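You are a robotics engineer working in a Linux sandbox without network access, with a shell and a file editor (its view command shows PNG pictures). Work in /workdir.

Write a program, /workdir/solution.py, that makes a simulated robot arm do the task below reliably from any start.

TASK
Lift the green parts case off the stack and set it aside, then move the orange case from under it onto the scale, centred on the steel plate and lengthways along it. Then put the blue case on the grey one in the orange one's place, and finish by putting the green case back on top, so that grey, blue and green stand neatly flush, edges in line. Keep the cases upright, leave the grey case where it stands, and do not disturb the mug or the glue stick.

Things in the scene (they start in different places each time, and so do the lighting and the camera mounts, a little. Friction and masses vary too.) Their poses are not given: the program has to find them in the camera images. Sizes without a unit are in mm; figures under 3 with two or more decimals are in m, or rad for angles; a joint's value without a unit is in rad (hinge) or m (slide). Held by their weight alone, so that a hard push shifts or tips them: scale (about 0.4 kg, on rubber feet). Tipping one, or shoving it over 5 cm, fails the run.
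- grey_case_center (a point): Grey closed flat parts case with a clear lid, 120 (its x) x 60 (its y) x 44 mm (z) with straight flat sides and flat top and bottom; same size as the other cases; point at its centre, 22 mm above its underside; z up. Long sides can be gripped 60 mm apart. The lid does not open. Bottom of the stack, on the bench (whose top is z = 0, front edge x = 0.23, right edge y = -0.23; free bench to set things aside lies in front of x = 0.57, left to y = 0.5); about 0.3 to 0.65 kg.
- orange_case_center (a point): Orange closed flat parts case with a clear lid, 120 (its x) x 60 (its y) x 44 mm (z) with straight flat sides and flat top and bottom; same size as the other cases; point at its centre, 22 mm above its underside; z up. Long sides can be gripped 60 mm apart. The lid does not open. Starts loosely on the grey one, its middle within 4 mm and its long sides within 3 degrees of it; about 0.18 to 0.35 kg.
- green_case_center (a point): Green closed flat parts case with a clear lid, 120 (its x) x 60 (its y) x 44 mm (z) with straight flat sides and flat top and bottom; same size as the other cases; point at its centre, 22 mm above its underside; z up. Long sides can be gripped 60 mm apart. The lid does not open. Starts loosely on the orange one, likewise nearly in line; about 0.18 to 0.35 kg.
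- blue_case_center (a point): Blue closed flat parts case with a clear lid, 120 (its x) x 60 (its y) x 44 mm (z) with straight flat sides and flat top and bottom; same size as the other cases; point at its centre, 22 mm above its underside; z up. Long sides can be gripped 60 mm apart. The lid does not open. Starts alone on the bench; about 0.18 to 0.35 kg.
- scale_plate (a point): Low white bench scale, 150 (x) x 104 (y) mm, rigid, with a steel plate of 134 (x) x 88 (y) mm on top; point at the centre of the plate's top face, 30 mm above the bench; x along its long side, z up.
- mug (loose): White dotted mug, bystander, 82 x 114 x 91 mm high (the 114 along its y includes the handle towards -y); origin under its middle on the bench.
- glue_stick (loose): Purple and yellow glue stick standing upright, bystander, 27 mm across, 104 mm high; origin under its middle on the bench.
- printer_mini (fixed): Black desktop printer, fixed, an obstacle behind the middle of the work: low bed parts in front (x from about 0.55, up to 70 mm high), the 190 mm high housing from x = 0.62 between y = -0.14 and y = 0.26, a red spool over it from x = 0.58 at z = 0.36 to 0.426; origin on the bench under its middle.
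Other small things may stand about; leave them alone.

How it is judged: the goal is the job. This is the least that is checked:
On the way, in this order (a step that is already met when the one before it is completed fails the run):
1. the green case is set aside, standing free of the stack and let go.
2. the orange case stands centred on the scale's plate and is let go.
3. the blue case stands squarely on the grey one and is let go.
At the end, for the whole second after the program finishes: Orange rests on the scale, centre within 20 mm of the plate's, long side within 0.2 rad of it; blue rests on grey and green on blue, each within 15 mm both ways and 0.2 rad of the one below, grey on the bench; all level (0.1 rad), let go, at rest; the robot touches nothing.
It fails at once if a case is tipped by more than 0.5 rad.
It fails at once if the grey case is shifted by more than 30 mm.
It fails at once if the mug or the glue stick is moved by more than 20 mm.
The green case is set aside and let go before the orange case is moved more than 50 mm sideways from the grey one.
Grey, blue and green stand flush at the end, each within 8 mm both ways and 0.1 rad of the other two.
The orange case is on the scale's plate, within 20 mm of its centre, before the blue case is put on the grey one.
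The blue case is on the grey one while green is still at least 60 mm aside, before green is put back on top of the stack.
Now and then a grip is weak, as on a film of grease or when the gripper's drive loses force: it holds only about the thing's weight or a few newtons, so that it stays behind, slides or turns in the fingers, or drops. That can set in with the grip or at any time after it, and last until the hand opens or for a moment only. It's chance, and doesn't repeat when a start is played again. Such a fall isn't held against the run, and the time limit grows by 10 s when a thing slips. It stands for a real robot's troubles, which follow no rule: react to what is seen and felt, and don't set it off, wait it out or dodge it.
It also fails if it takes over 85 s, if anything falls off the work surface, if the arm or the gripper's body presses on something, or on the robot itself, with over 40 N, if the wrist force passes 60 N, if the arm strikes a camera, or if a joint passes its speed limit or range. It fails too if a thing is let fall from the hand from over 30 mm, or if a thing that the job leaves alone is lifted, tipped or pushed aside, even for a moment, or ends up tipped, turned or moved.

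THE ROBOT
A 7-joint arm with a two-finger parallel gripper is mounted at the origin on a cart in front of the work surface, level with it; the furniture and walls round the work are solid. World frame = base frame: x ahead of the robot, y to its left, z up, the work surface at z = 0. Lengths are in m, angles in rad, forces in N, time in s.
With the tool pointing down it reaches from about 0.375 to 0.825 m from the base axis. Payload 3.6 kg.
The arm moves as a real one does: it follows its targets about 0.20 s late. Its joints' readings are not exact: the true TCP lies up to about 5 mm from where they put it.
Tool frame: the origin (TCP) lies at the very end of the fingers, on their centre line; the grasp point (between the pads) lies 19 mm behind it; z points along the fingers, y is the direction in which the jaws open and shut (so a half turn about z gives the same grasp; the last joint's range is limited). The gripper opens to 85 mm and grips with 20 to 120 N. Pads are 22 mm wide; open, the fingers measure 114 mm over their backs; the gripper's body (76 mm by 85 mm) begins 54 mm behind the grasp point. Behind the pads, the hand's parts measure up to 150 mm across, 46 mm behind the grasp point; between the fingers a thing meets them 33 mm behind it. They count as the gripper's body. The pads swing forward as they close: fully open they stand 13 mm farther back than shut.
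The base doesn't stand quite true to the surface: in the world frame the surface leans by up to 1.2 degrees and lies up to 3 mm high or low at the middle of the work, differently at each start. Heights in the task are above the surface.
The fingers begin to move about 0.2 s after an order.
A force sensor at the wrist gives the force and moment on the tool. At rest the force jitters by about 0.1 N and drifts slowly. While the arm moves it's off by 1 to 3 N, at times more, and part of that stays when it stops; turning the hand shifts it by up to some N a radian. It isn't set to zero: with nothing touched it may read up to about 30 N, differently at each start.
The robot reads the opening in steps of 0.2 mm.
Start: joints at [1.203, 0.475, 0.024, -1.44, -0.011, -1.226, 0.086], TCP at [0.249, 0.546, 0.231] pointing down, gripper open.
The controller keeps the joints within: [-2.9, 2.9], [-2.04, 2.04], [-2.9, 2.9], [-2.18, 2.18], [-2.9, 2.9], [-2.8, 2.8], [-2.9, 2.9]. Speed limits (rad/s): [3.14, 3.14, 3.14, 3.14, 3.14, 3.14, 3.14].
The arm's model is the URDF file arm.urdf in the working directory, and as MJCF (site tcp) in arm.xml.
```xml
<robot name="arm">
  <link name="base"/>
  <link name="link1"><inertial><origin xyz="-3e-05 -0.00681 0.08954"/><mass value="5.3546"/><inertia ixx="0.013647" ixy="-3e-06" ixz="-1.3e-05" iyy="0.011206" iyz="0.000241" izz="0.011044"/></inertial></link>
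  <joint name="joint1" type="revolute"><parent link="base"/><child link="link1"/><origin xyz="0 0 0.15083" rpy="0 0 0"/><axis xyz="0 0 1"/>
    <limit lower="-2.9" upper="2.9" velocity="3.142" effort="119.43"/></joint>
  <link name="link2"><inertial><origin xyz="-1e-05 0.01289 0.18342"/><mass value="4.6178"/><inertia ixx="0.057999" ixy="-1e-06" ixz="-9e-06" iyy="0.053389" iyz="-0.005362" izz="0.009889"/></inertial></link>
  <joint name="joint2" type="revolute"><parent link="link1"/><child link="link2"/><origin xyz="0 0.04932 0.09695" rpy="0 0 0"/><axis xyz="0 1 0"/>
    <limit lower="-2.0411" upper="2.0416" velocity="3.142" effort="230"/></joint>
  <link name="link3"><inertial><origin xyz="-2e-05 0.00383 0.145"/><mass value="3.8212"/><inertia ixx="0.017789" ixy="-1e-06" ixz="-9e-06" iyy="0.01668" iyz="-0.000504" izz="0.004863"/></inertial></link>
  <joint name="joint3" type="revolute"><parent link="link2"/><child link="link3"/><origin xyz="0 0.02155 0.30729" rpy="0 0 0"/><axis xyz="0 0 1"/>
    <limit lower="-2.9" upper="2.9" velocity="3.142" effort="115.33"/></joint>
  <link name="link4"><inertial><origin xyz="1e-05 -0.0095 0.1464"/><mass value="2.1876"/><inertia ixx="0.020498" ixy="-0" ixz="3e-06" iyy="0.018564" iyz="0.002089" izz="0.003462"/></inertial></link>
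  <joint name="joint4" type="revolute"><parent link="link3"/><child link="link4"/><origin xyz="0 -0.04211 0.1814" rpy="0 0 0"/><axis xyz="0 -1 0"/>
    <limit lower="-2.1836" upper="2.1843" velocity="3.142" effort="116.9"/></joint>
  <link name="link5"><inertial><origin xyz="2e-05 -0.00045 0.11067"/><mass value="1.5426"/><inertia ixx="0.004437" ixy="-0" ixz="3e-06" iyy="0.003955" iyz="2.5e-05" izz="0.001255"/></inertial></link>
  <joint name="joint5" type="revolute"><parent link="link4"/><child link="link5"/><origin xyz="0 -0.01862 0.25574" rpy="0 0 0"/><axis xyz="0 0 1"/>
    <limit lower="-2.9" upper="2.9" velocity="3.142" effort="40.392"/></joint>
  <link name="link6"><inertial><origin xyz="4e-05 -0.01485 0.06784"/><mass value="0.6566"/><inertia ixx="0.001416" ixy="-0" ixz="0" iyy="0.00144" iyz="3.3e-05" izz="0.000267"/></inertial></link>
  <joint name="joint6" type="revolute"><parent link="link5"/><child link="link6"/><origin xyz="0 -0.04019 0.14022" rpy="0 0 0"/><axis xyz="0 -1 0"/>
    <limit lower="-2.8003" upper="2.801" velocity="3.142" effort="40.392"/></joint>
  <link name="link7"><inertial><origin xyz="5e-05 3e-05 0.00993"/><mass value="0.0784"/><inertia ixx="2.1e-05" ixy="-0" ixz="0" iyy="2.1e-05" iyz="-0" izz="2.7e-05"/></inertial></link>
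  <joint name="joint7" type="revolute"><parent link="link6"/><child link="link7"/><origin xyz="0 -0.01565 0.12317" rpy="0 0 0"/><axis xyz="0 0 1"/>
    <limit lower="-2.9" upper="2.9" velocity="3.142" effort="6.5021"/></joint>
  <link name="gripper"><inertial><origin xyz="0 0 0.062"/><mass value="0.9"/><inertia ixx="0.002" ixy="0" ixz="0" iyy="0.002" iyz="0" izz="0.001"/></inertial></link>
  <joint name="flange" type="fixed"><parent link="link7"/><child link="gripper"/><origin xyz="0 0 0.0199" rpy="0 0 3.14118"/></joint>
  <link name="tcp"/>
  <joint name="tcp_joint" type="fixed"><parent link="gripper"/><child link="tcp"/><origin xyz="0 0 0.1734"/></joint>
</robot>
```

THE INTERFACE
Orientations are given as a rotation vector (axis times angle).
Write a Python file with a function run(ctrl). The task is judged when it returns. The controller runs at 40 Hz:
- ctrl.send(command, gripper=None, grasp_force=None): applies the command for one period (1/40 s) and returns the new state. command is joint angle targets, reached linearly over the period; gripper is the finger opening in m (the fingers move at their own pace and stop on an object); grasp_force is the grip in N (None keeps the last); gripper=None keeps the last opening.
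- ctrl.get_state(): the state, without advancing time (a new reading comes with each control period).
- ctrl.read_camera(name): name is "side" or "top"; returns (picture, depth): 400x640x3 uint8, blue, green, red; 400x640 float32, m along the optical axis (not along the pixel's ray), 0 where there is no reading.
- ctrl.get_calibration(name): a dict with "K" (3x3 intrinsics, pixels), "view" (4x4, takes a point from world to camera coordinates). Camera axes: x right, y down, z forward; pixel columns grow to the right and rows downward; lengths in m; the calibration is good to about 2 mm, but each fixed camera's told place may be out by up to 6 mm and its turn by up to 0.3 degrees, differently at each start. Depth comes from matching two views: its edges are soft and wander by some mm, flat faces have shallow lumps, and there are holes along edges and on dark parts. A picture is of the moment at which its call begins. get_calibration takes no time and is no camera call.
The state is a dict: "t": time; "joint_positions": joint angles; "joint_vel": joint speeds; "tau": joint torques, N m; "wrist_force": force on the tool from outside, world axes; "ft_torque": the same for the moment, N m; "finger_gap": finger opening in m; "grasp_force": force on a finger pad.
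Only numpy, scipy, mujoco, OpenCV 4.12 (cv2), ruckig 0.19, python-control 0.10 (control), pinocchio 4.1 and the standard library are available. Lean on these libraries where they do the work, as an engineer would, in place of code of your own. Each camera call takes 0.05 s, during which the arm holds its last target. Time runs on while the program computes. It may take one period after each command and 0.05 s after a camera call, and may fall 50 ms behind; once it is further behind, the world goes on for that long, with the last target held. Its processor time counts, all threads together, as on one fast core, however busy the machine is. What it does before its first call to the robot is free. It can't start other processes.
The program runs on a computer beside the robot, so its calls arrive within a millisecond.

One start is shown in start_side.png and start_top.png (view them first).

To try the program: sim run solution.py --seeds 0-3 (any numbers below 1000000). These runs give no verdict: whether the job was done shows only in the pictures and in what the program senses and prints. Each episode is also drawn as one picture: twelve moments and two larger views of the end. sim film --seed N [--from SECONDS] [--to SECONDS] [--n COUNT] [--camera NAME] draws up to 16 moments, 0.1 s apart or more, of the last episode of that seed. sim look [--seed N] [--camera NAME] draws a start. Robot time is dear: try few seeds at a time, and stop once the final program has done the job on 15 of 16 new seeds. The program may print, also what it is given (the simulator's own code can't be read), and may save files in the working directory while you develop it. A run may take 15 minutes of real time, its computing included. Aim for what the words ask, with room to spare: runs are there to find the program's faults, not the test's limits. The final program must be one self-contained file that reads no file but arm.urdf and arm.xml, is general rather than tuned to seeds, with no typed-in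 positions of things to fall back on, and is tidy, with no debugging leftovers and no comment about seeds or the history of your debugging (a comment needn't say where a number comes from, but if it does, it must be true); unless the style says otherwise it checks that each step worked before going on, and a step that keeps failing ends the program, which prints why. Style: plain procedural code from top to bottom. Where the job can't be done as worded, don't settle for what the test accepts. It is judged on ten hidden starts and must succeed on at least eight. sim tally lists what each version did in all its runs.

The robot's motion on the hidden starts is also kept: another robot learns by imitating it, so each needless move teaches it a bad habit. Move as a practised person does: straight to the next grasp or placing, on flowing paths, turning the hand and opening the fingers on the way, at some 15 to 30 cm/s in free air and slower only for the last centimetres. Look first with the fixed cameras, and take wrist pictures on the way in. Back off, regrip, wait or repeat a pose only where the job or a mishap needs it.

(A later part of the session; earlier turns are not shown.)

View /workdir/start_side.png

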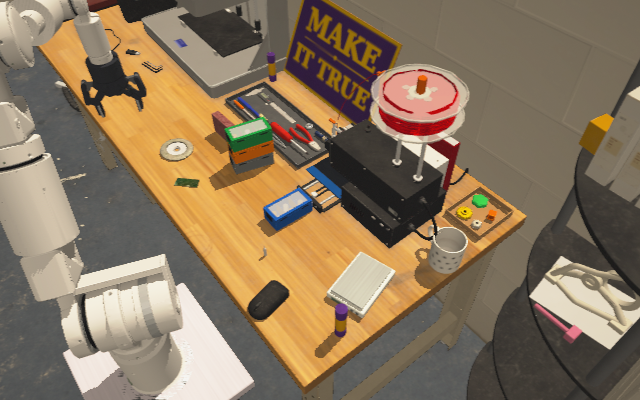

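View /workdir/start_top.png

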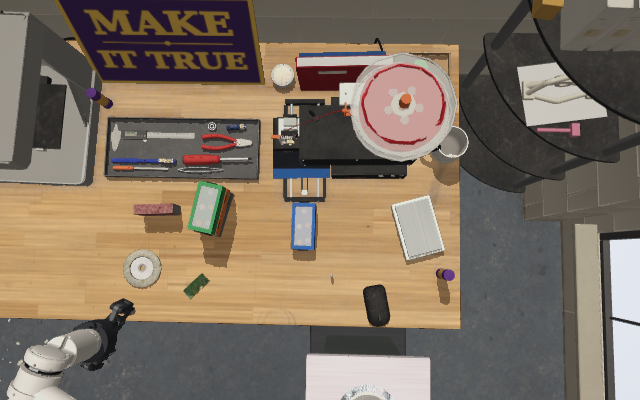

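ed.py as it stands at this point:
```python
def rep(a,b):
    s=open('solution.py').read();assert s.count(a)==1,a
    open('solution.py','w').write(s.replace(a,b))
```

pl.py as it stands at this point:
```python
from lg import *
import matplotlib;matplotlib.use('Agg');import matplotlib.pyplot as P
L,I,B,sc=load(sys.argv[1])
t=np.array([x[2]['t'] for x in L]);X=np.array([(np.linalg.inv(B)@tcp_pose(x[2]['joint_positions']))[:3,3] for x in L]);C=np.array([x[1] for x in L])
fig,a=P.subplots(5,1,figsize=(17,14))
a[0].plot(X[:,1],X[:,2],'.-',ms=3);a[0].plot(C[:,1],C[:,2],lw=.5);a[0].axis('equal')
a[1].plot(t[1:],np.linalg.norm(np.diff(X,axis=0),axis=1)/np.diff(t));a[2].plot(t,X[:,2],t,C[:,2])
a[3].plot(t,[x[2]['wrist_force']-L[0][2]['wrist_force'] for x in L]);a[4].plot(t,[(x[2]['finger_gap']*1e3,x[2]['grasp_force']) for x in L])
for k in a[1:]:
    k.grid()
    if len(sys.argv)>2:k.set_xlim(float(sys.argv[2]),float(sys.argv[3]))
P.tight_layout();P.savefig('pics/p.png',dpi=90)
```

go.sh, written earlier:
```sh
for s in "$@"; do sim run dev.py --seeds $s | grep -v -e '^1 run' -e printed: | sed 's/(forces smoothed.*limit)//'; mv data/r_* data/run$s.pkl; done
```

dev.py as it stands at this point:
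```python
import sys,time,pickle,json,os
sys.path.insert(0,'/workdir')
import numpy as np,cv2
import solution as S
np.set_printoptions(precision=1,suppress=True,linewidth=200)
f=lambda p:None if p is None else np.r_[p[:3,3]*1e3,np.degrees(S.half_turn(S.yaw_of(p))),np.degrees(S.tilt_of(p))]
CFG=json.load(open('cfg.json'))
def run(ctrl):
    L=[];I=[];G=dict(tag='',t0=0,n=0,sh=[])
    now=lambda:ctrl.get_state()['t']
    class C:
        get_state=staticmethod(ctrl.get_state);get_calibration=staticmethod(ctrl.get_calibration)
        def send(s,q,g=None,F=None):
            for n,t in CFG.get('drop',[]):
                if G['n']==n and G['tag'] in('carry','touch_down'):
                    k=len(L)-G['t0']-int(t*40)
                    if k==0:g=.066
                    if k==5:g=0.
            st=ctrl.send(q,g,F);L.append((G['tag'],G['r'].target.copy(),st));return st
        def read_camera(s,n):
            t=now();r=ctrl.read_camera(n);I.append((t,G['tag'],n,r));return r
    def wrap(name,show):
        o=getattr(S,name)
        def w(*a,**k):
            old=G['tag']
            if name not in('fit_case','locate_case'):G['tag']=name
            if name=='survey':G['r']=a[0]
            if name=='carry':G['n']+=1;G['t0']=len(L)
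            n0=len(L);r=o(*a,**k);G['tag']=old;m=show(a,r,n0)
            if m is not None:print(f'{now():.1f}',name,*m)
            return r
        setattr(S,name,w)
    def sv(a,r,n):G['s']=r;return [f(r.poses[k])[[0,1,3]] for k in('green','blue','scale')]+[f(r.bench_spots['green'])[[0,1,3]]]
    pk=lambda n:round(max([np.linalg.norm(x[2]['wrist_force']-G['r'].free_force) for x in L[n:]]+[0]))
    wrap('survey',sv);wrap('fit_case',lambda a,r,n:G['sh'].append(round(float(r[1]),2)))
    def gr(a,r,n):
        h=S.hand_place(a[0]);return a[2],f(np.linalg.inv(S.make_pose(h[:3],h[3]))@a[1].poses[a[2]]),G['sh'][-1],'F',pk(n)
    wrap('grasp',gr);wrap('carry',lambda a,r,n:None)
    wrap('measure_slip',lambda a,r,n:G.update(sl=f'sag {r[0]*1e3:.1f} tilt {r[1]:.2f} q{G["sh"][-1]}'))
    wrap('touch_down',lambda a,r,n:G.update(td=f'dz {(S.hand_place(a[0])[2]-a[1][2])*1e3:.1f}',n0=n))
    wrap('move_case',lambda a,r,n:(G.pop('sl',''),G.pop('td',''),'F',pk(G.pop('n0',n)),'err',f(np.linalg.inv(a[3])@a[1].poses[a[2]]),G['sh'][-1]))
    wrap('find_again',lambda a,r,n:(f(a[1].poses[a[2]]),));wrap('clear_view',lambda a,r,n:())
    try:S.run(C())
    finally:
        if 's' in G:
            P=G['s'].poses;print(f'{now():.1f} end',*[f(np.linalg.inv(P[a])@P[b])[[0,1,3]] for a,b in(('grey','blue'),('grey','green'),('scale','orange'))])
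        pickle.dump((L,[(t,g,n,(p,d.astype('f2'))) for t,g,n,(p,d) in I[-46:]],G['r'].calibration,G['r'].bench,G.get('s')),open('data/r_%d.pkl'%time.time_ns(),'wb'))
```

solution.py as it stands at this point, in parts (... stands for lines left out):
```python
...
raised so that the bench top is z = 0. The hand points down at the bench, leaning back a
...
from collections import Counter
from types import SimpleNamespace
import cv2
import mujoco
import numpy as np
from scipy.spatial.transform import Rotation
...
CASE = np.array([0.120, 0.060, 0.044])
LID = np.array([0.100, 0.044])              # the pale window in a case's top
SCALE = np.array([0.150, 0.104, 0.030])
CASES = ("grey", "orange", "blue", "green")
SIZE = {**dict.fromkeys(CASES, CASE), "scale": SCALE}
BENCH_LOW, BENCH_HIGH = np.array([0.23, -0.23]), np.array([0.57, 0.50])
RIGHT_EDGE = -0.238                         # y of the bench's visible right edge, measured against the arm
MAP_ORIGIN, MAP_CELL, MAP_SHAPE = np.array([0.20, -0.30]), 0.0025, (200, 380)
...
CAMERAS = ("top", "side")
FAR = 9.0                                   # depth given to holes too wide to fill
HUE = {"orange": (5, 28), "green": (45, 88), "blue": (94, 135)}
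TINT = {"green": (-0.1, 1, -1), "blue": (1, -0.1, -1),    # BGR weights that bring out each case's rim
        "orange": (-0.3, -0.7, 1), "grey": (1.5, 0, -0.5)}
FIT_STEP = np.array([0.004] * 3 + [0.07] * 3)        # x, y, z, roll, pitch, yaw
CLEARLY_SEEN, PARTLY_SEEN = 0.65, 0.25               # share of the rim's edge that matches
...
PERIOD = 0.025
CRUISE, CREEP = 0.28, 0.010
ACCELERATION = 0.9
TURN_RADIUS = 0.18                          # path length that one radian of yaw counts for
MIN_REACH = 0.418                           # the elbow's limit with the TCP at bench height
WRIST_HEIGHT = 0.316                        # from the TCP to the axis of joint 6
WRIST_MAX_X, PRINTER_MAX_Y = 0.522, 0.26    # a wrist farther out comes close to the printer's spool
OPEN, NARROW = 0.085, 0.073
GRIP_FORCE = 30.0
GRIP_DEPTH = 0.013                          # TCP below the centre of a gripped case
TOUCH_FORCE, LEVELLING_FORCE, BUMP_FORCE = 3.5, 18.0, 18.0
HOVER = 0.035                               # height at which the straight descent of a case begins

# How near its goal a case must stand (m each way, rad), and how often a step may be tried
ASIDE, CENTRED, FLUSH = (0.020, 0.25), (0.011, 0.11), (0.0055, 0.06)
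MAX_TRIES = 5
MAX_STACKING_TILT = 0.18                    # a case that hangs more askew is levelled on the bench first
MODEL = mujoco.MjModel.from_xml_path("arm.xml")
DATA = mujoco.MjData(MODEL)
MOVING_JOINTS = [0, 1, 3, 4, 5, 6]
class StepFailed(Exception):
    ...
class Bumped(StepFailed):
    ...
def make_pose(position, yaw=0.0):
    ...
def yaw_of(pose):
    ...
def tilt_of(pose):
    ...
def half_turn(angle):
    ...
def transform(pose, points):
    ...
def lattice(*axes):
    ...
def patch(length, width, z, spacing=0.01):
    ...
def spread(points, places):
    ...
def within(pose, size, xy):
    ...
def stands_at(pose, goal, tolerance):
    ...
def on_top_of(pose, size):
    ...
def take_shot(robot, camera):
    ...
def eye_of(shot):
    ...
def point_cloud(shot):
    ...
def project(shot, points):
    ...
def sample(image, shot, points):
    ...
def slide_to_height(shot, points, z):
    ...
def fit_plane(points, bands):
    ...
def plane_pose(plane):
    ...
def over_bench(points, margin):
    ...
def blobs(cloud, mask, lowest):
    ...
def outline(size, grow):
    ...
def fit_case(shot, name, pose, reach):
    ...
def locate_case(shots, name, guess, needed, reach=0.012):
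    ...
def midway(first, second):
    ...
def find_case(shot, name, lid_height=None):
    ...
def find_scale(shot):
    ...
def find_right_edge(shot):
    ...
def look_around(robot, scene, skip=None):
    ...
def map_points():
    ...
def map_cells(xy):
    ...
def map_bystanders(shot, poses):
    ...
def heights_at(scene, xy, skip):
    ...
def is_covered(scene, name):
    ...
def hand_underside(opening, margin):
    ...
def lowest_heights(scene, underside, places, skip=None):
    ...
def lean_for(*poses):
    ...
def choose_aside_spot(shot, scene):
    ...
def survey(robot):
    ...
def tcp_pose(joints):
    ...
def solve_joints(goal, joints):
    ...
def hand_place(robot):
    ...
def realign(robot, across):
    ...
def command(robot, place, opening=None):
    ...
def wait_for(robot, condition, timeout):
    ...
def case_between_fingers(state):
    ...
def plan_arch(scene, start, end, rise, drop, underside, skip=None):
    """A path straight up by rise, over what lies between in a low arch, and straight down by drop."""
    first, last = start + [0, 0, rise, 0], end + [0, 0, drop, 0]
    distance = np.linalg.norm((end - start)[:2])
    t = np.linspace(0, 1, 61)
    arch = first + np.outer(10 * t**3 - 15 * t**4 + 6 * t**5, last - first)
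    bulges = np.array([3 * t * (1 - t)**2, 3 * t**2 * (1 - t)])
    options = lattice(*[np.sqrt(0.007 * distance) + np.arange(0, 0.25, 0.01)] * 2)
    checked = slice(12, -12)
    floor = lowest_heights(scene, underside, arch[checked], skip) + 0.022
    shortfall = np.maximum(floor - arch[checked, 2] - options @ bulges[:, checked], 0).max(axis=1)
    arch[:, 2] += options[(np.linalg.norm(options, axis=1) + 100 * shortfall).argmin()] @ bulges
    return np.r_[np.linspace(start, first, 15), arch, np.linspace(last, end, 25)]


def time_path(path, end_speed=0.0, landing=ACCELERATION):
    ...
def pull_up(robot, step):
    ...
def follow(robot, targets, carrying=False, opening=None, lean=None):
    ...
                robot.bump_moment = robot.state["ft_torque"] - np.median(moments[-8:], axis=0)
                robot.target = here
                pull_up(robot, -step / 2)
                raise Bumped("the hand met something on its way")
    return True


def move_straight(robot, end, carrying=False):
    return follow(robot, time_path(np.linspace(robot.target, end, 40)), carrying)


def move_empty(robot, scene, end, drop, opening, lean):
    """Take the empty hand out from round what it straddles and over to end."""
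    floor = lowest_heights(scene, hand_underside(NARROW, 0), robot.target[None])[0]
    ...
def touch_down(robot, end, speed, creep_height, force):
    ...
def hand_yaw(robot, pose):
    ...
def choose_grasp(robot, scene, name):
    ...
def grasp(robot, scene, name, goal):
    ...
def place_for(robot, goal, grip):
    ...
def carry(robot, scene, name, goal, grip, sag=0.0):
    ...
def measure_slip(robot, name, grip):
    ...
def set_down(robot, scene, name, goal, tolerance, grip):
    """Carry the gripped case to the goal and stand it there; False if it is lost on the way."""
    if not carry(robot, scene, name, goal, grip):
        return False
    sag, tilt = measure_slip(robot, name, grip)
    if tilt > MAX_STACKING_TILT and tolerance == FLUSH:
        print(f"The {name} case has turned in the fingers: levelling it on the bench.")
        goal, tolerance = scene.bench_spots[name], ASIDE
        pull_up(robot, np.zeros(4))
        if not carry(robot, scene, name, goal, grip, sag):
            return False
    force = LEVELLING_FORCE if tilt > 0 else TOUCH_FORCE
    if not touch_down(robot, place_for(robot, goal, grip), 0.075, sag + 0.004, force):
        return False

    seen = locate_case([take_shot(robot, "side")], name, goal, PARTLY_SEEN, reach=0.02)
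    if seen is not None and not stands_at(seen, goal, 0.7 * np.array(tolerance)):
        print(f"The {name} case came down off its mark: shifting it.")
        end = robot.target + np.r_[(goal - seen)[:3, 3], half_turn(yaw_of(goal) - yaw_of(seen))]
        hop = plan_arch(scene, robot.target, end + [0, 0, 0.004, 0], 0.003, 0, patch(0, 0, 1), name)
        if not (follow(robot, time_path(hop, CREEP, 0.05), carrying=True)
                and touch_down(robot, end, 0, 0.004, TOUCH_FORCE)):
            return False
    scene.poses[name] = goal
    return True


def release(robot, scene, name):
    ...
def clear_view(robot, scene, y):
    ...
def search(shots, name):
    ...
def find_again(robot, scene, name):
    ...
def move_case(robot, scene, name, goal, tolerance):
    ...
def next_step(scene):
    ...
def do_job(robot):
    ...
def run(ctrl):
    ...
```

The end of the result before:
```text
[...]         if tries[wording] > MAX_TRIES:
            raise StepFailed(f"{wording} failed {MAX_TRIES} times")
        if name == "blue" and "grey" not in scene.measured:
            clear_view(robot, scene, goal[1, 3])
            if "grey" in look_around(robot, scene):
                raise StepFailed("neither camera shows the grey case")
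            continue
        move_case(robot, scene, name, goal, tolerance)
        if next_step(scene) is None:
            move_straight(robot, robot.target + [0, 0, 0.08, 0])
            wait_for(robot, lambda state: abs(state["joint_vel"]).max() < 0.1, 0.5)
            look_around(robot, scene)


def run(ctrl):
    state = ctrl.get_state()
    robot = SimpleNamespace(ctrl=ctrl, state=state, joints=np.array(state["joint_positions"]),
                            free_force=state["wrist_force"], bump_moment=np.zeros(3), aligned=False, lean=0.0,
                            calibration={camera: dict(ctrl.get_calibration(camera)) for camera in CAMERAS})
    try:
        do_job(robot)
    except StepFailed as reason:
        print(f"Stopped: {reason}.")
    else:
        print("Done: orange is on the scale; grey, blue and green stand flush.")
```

```bash
cd /workdir; python - <<'E'
from ed import rep
rep('''def move_straight(robot, end, carrying=False):
    return follow(robot, time_path(np.linspace(robot.target, end, 40)), carrying)''','''def move_straight(robot, end):
    follow(robot, time_path(np.linspace(robot.target, end, 40)))''')
rep('''    options = lattice(*[np.sqrt(0.007 * distance) + np.arange(0, 0.25, 0.01)] * 2)
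''','''    rounding, extra = np.sqrt(0.007 * distance), np.arange(0, 0.25, 0.01)
    options = lattice(rounding * (rise > 0) + extra, rounding + extra)
''')
rep('''        hop = plan_arch(scene, robot.target, end + [0, 0, 0.004, 0], 0.003, 0, patch(0, 0, 1), name)
''','''        hop = np.linspace(robot.target, end, 20)
        hop[:, 2] += 0.004 * np.sin(np.linspace(0, np.pi / 2, 20))**0.5
''')
s=open('dev.py').read()
s=s.replace("            st=ctrl.send","            if CFG.get('x') and G['tag']=='carry' and G['r'].lean<0 and len(L)-G['t0']>12:G['r'].lean=min(G['r'].lean+.01,0)\n            st=ctrl.send")
s=s.replace("    try:S.run","""    if CFG.get('x'):
        og,ol,cnt=S.grasp,S.lean_for,{}
        def g2(r,sc,n,goal):
            k=cnt[n]=cnt.get(n,0)+1
            if(n,k)==('green',1):S.realign(r,.016)
            S.lean_for=(lambda *a:-.28) if (n,k)==('blue',1) else ol
            g=og(r,sc,n,goal)
            if(n,k)==('blue',2):g[0,3]+=.007
            return g
        S.grasp=g2
    try:S.run""")
open('dev.py','w').write(s)
E
echo '{"x":1}' > cfg.json; bash go.sh 3; echo '{}' > cfg.json; python pl.py 3
```

View /workdir/pics/p.png

```text
seed 3: ran (36.53 s, 0.26 s of it while the program computed)
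  peaks : {'wrist_N': 18.23, 'joint_speed': 0.23}
    0.2 survey [469.7 146.4  -0.8] [485.6 371.    0. ] [ 530.3 -143.   -12. ] [350.  250.   -0.8]
    3.5 grasp green [-0.9 -0.2 12.4 -1.3  0. ] 0.69 F 5
    6.7 move_case sag 2.4 tilt 0.00 q0.66 dz 0.4 F 17 err [ 1.2 -1.2  0.  -1.6  0. ] 0.66
    9.0 grasp orange [-1.6 -1.8 12.5 -1.2  0. ] 0.66 F 5
    12.5 move_case sag 0.0 tilt 0.00 q0.69 dz -0.7 F 9 err [0.8 4.8 0.  0.8 0. ] 0.75
    16.1 grasp blue [-1.1 -2.1 12.4  0.7  0. ] 0.84 F 3
    The blue case has turned in the fingers: levelling it on the bench.
    23.3 move_case sag 22.3 tilt 0.26 q0.81 dz 0.6 F 18 err [ 25.7 223.5 -44.   -3.2   0. ] 0.72
    23.8 grasp blue [ 0.4 -2.4 13.4 -1.2  0. ] 0.62 F 4
    The blue case came down off its mark: shifting it.
    28.6 move_case sag 5.5 tilt 0.00 q0.72 dz -0.0 F 9 err [0.  0.  0.  0.8 0. ] 0.69
    30.9 grasp green [-2.3 -2.5 12.4 -2.4  0. ] 0.66 F 10
    34.2 move_case sag 1.4 tilt 0.00 q0.72 dz -0.4 F 9 err [-1.2 -1.2  0.  -0.4  0. ] 0.75
    Done: orange is on the scale; grey, blue and green stand flush.
    35.1 end [1.  0.  0.8] [-0.6 -1.2 -0.4] [ 2.   3.6 -0.4]
seed 3 drawn, picture: /workdir/pics/film_34_3.png
```

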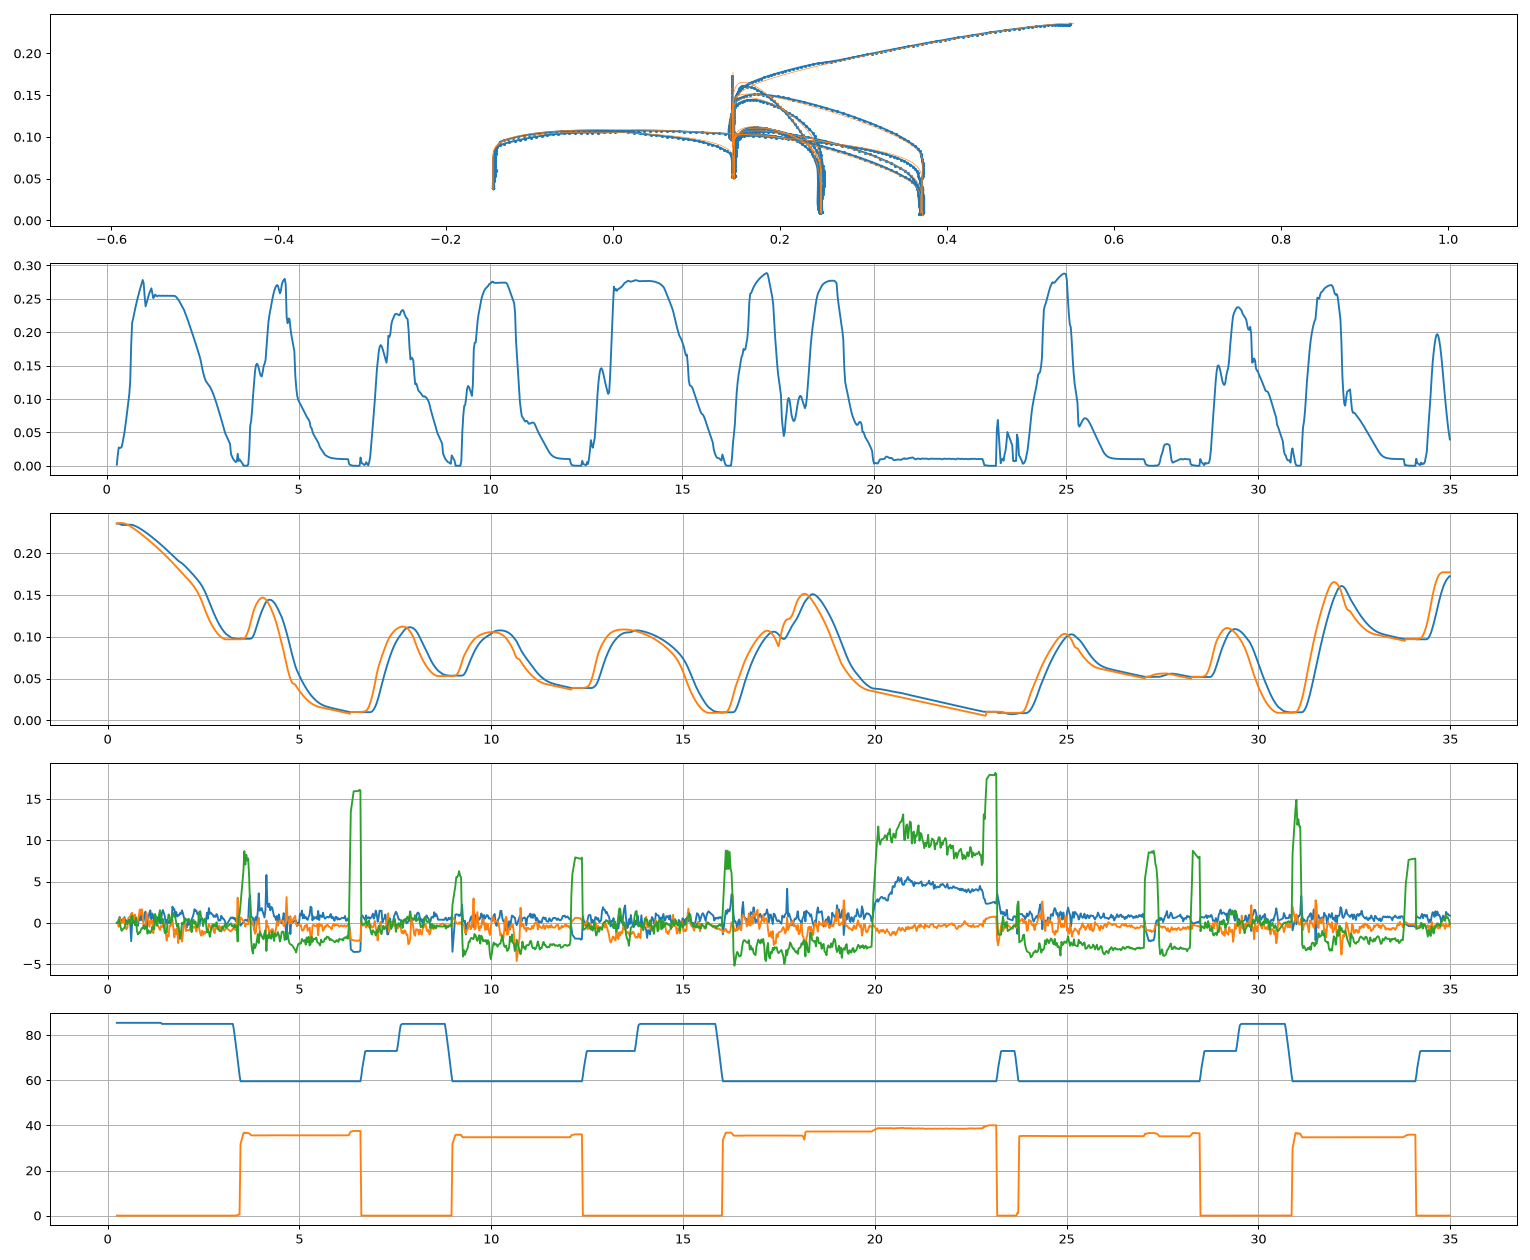

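```bash
cd /workdir; sed -i 's/= 3.5, 18.0, 18.0/= 3.5, 22.0, 18.0/' solution.py; sim run solution.py --seeds 100-107 | sed 's/(forces smoothed.*limit)//'
```

```text
seed 100: ran (26.03 s, 0.11 s of it while the program computed)
  peaks : {'wrist_N': 13.2, 'joint_speed': 0.26}
  printed:
    Done: orange is on the scale; grey, blue and green stand flush.
seed 101: ran (29.37 s, 0.12 s of it while the program computed)
  peaks : {'wrist_N': 13.54, 'joint_speed': 0.26}
  printed:
    The green case slipped out of the fingers.
    Done: orange is on the scale; grey, blue and green stand flush.
seed 102: ran (31.39 s, 0.12 s of it while the program computed)
  peaks : {'wrist_N': 10.91, 'joint_speed': 0.25}
  printed:
    The green case slipped out of the fingers.
    Done: orange is on the scale; grey, blue and green stand flush.
seed 103: ran (26.71 s, 0.08 s of it while the program computed)
  peaks : {'wrist_N': 12.68, 'joint_speed': 0.24}
  printed:
    Done: orange is on the scale; grey, blue and green stand flush.
seed 104: ran (26.13 s, 0.11 s of it while the program computed)
  peaks : {'wrist_N': 10.75, 'joint_speed': 0.26}
  printed:
    Done: orange is on the scale; grey, blue and green stand flush.
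seed 105: ran (26.82 s, 0.1 s of it while the program computed)
  peaks : {'wrist_N': 13.47, 'joint_speed': 0.42}
  printed:
    Done: orange is on the scale; grey, blue and green stand flush.
seed 106: ran (27.53 s, 0.13 s of it while the program computed)
  peaks : {'wrist_N': 15.96, 'joint_speed': 0.21}
  printed:
    Done: orange is on the scale; grey, blue and green stand flush.
seed 107: ran (29.97 s, 0.09 s of it while the program computed)
  peaks : {'wrist_N': 12.77, 'joint_speed': 0.3}
  printed:
    The blue case slipped out of the fingers.
    Done: orange is on the scale; grey, blue and green stand flush.
seed 100 drawn, picture: /workdir/pics/film_42_100.png
seed 101 drawn, picture: /workdir/pics/film_42_101.png
seed 102 drawn, picture: /workdir/pics/film_42_102.png
seed 103 drawn, picture: /workdir/pics/film_42_103.png
seed 104 drawn, picture: /workdir/pics/film_42_104.png
seed 105 drawn, picture: /workdir/pics/film_42_105.png
seed 106 drawn, picture: /workdir/pics/film_42_106.png
seed 107 drawn, picture: /workdir/pics/film_42_107.png
8 run
```

```bash
cd /workdir; sim run solution.py --seeds 108-115 | sed 's/(forces smoothed.*limit)//' | grep -v -e drawn -e printed; sim tally | tail -4; python - <<'E'
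import cv2,glob,numpy as np
for name,r in(('m',range(100,108)),('m2',range(108,116))):
    T=[]
    for s in r:
        im=cv2.imread(glob.glob(f'pics/film_*_{s}.png')[0]);t=cv2.resize(np.hstack([im[820:1040,120:450],im[820:1040,770:1030]]),None,fx=1.65,fy=1.65,interpolation=cv2.INTER_CUBIC);cv2.putText(t,str(s),(5,25),0,.9,(255,255,255),2);T.append(t)
    cv2.imwrite(f'pics/{name}.png',np.vstack([np.hstack(T[i:i+2]) for i in range(0,8,2)]))
E
```

View /workdir/pics/m.png

View /workdir/pics/m2.png

```text
seed 108: ran (26.58 s, 0.11 s of it while the program computed)
  peaks : {'wrist_N': 16.14, 'joint_speed': 0.24}
    Done: orange is on the scale; grey, blue and green stand flush.
seed 109: ran (29.57 s, 0.09 s of it while the program computed)
  peaks : {'wrist_N': 14.22, 'joint_speed': 0.22}
    Done: orange is on the scale; grey, blue and green stand flush.
seed 110: ran (26.82 s, 0.12 s of it while the program computed)
  peaks : {'wrist_N': 14.37, 'joint_speed': 0.2}
    Done: orange is on the scale; grey, blue and green stand flush.
seed 111: ran (29.72 s, 0.07 s of it while the program computed)
  peaks : {'wrist_N': 14.23, 'joint_speed': 0.27}
    Done: orange is on the scale; grey, blue and green stand flush.
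seed 112: ran (34.67 s, 0.07 s of it while the program computed)
  peaks : {'wrist_N': 10.91, 'joint_speed': 0.29}
    The green case slipped out of the fingers.
    The orange case slipped out of the fingers.
    Done: orange is on the scale; grey, blue and green stand flush.
seed 113: ran (26.03 s, 0.11 s of it while the program computed)
  peaks : {'wrist_N': 15.78, 'joint_speed': 0.21}
    Done: orange is on the scale; grey, blue and green stand flush.
seed 114: ran (26.62 s, 0.1 s of it while the program computed)
  peaks : {'wrist_N': 13.85, 'joint_speed': 0.19}
    Done: orange is on the scale; grey, blue and green stand flush.
seed 115: ran (26.67 s, 0.12 s of it while the program computed)
  peaks : {'wrist_N': 13.41, 'joint_speed': 0.26}
    Done: orange is on the scale; grey, blue and green stand flush.
8 run
version 2, proto.py: 1 runs, on seeds 0; peak wrist force 23 N, highest fall 18 mm, largest shift of a thing to be left alone 7 mm
version 3, dev.py: 19 runs, on seeds 0-1,3-4,6,20-24,30-33; peak wrist force 35 N, highest fall 45 mm, largest shift of a thing to be left alone 4 mm
version 4, dev.py: 1 runs, on seeds 3; peak wrist force 18 N, highest fall 0 mm, largest shift of a thing to be left alone 0 mm
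version 5, solution.py as it stands: 16 runs, on seeds 100-115; peak wrist force 16 N, highest fall 0 mm, largest shift of a thing to be left alone 0 mm
```

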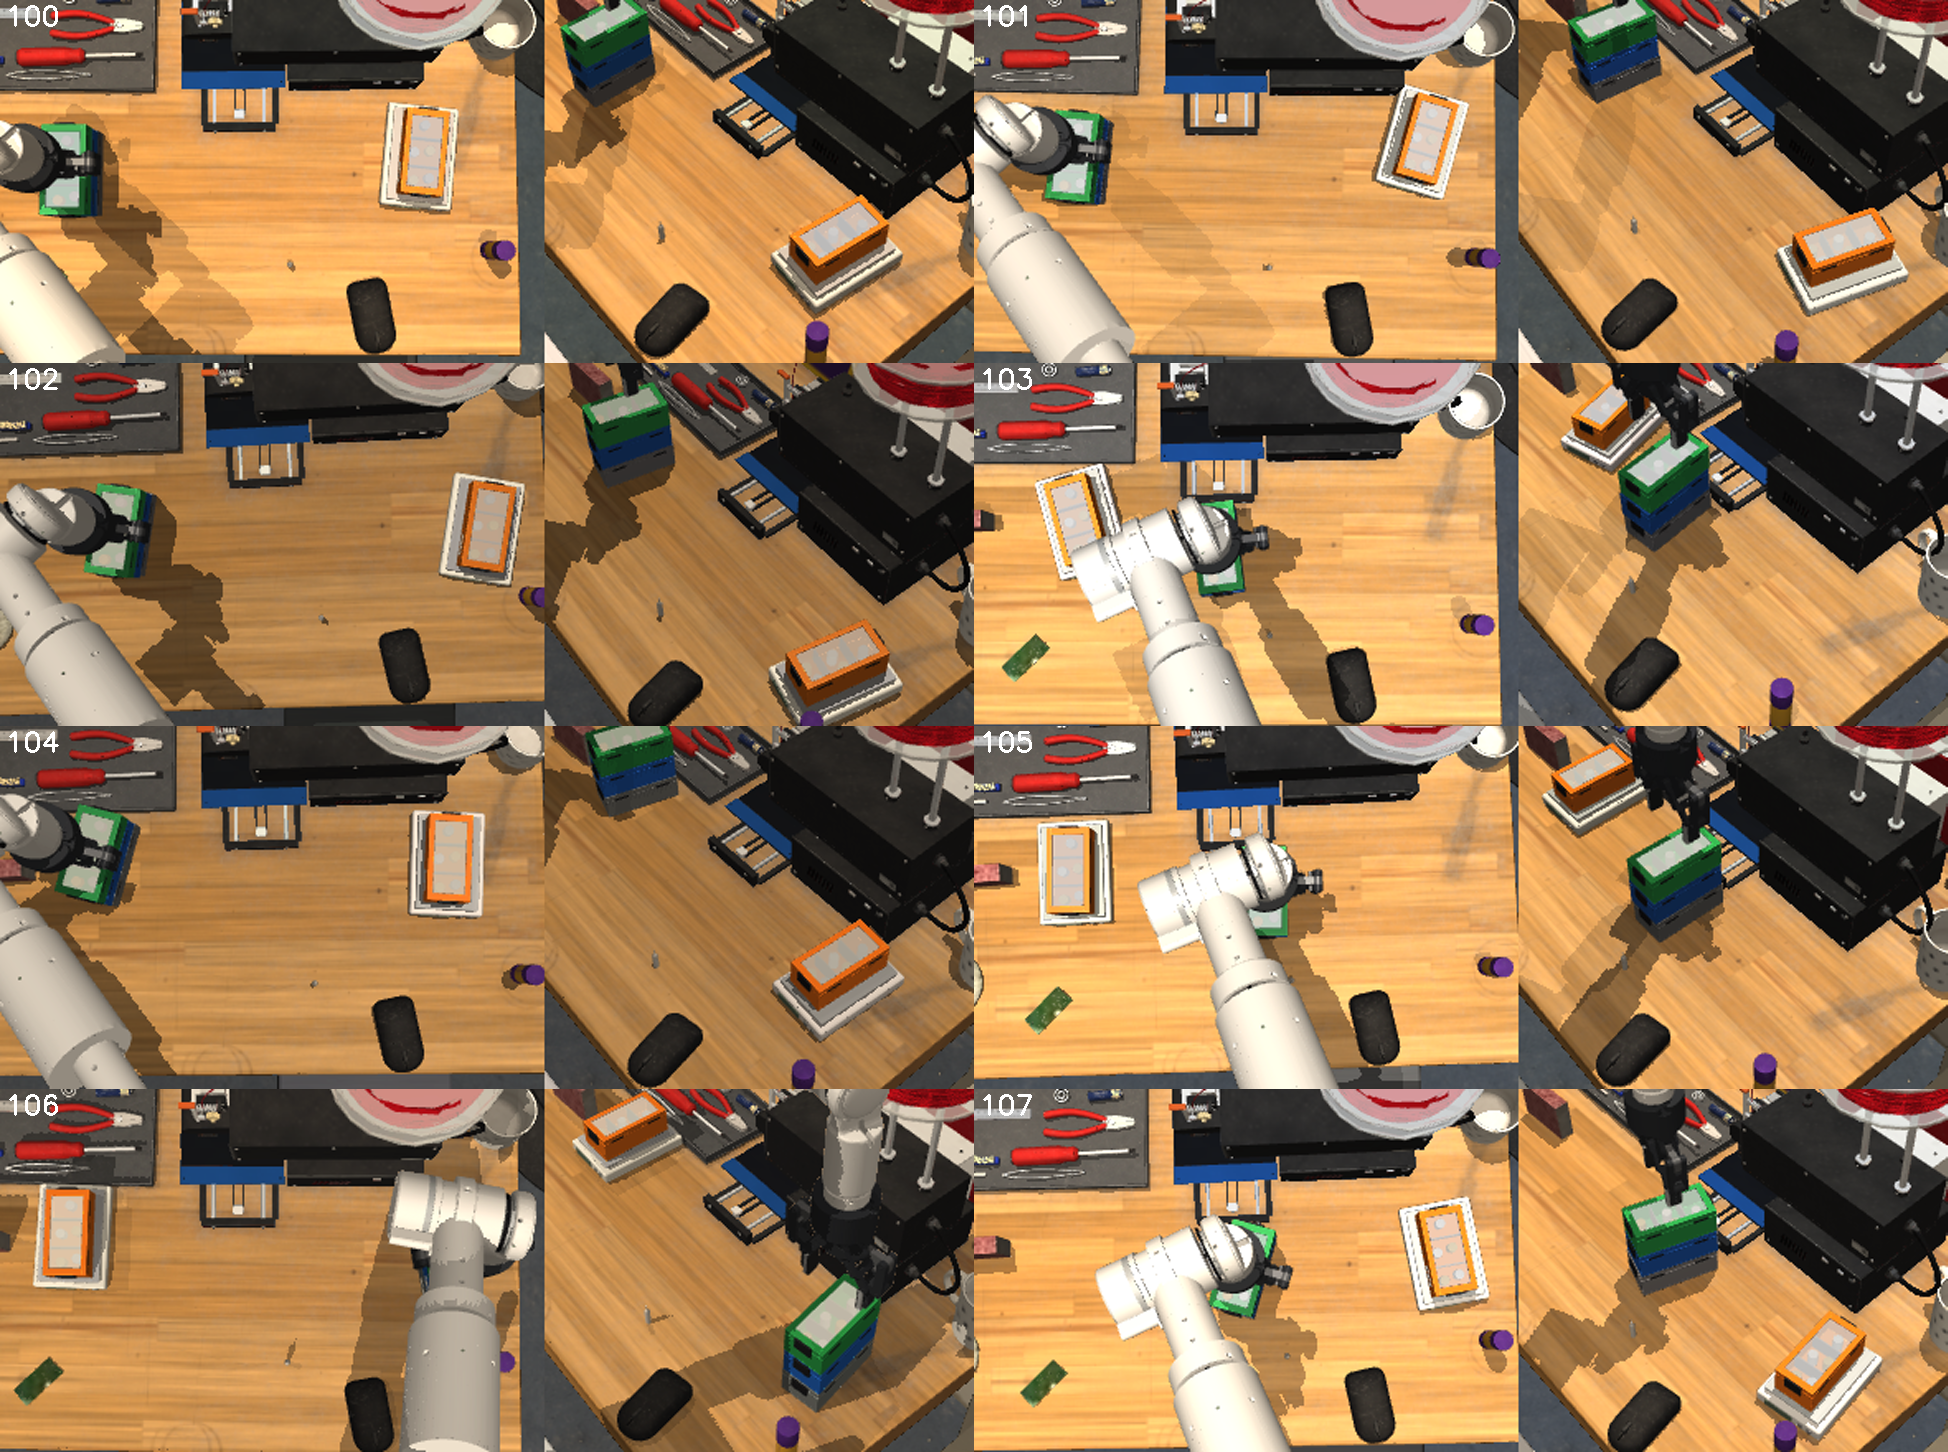

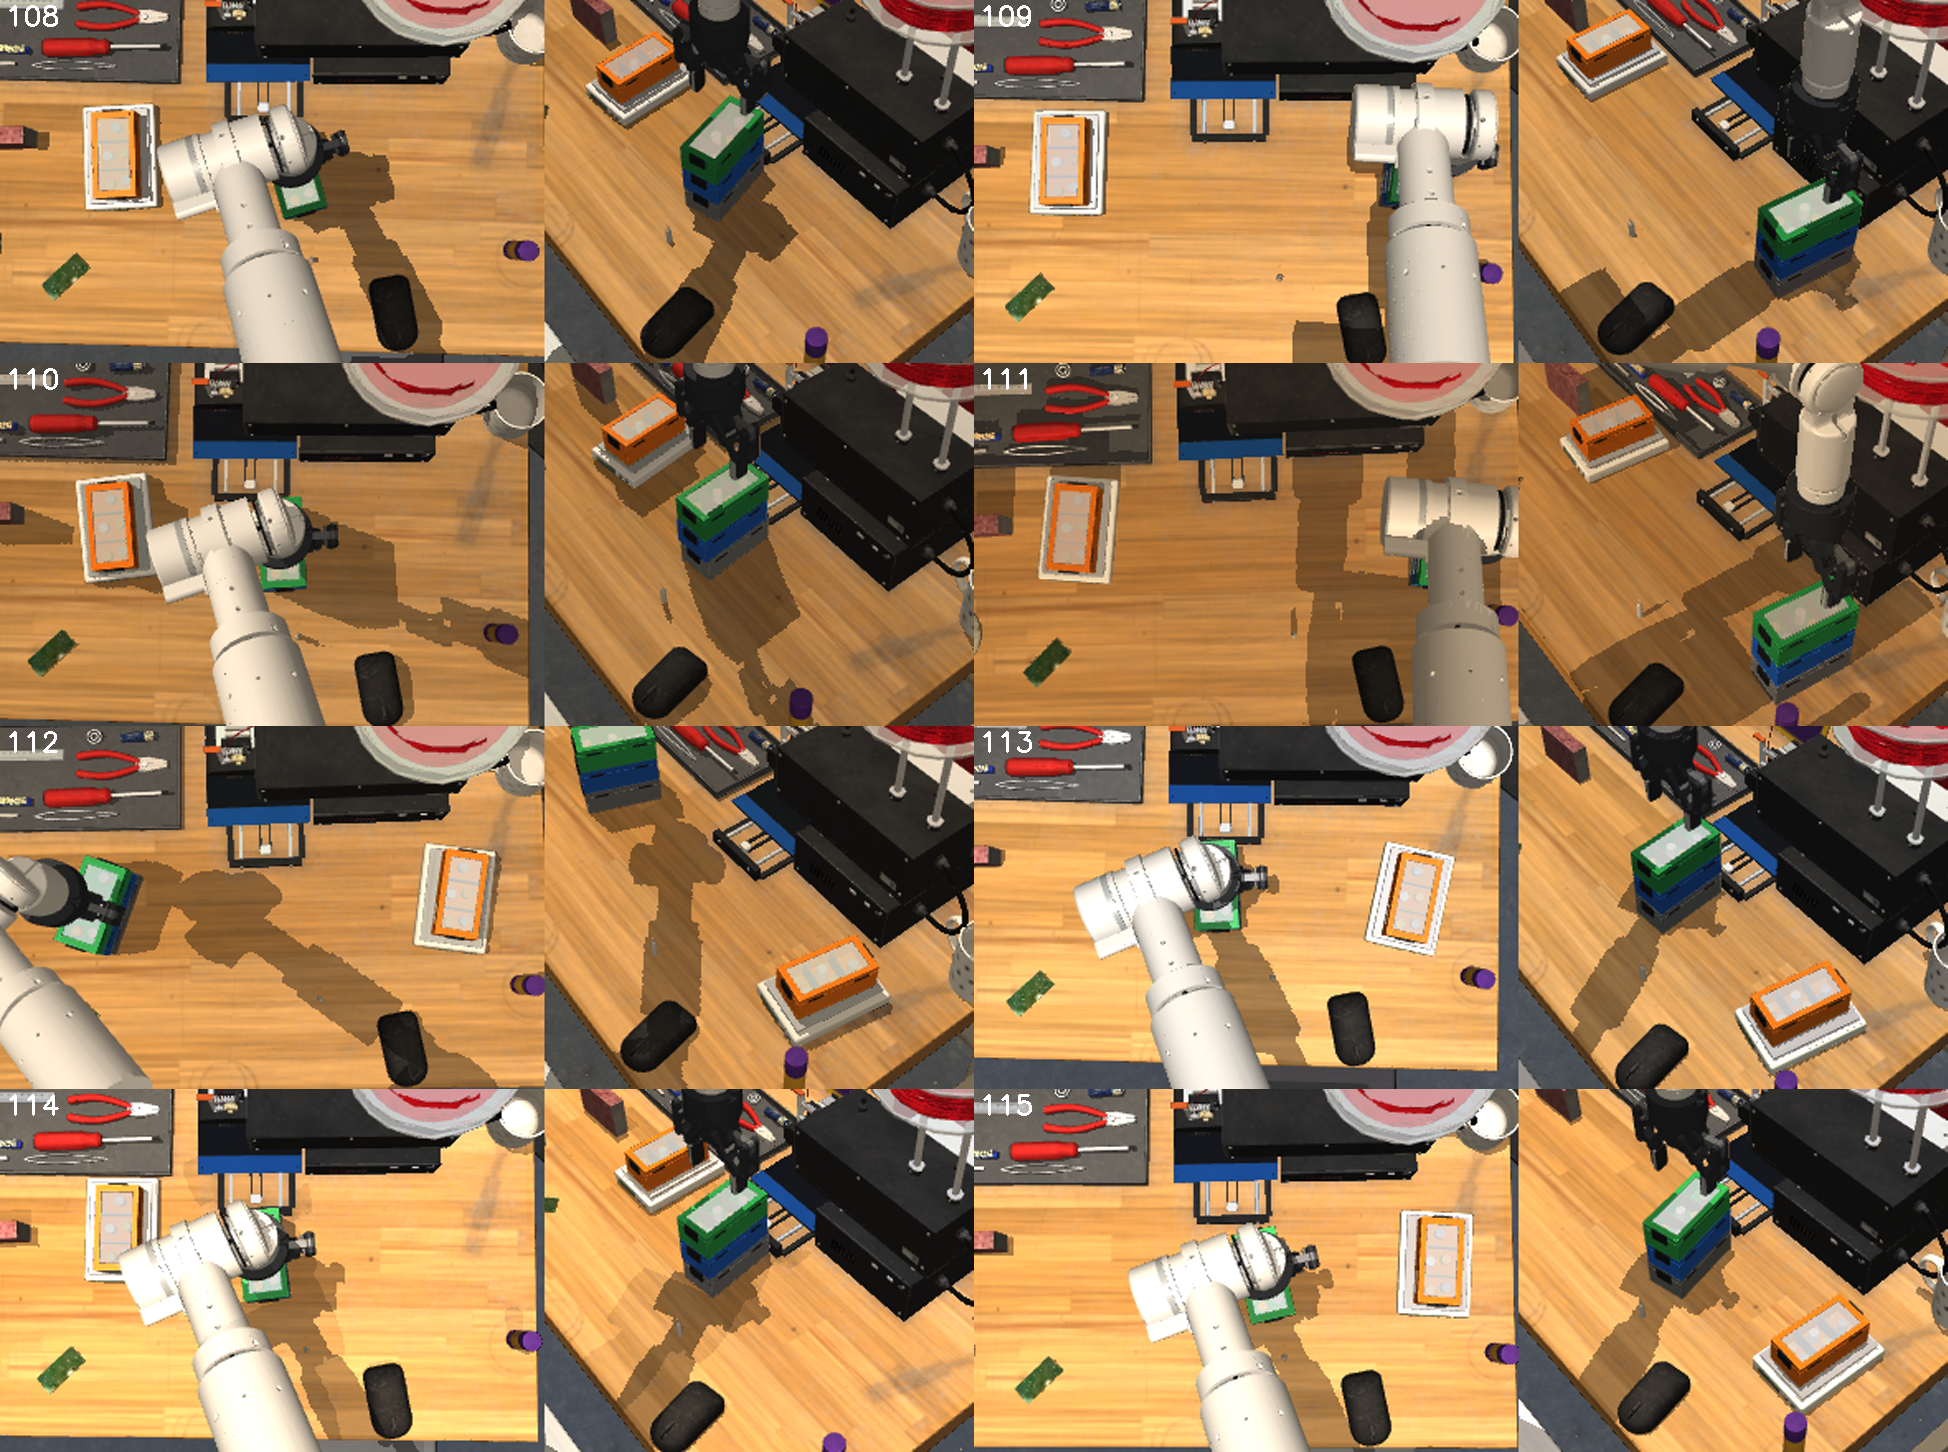

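```bash
cd /workdir; mkdir -p scratch; mv cap.py dev.py ed.py lg.py p1.py p2.py pl.py proto.py rec.py t[0-9]*.py v.py v2.py v3.py vis.py go.sh cfg.json data scratch/; ls; grep -n -i -E "seed|debug|open\(|pickle" solution.py; sim tally | tail -1
```

```text
arm.urdf
arm.xml
pics
scratch
solution.py
start_side.png
start_top.png
version 5, solution.py as it stands: 16 runs, on seeds 100-115; peak wrist force 16 N, highest fall 0 mm, largest shift of a thing to be left alone 0 mm
```

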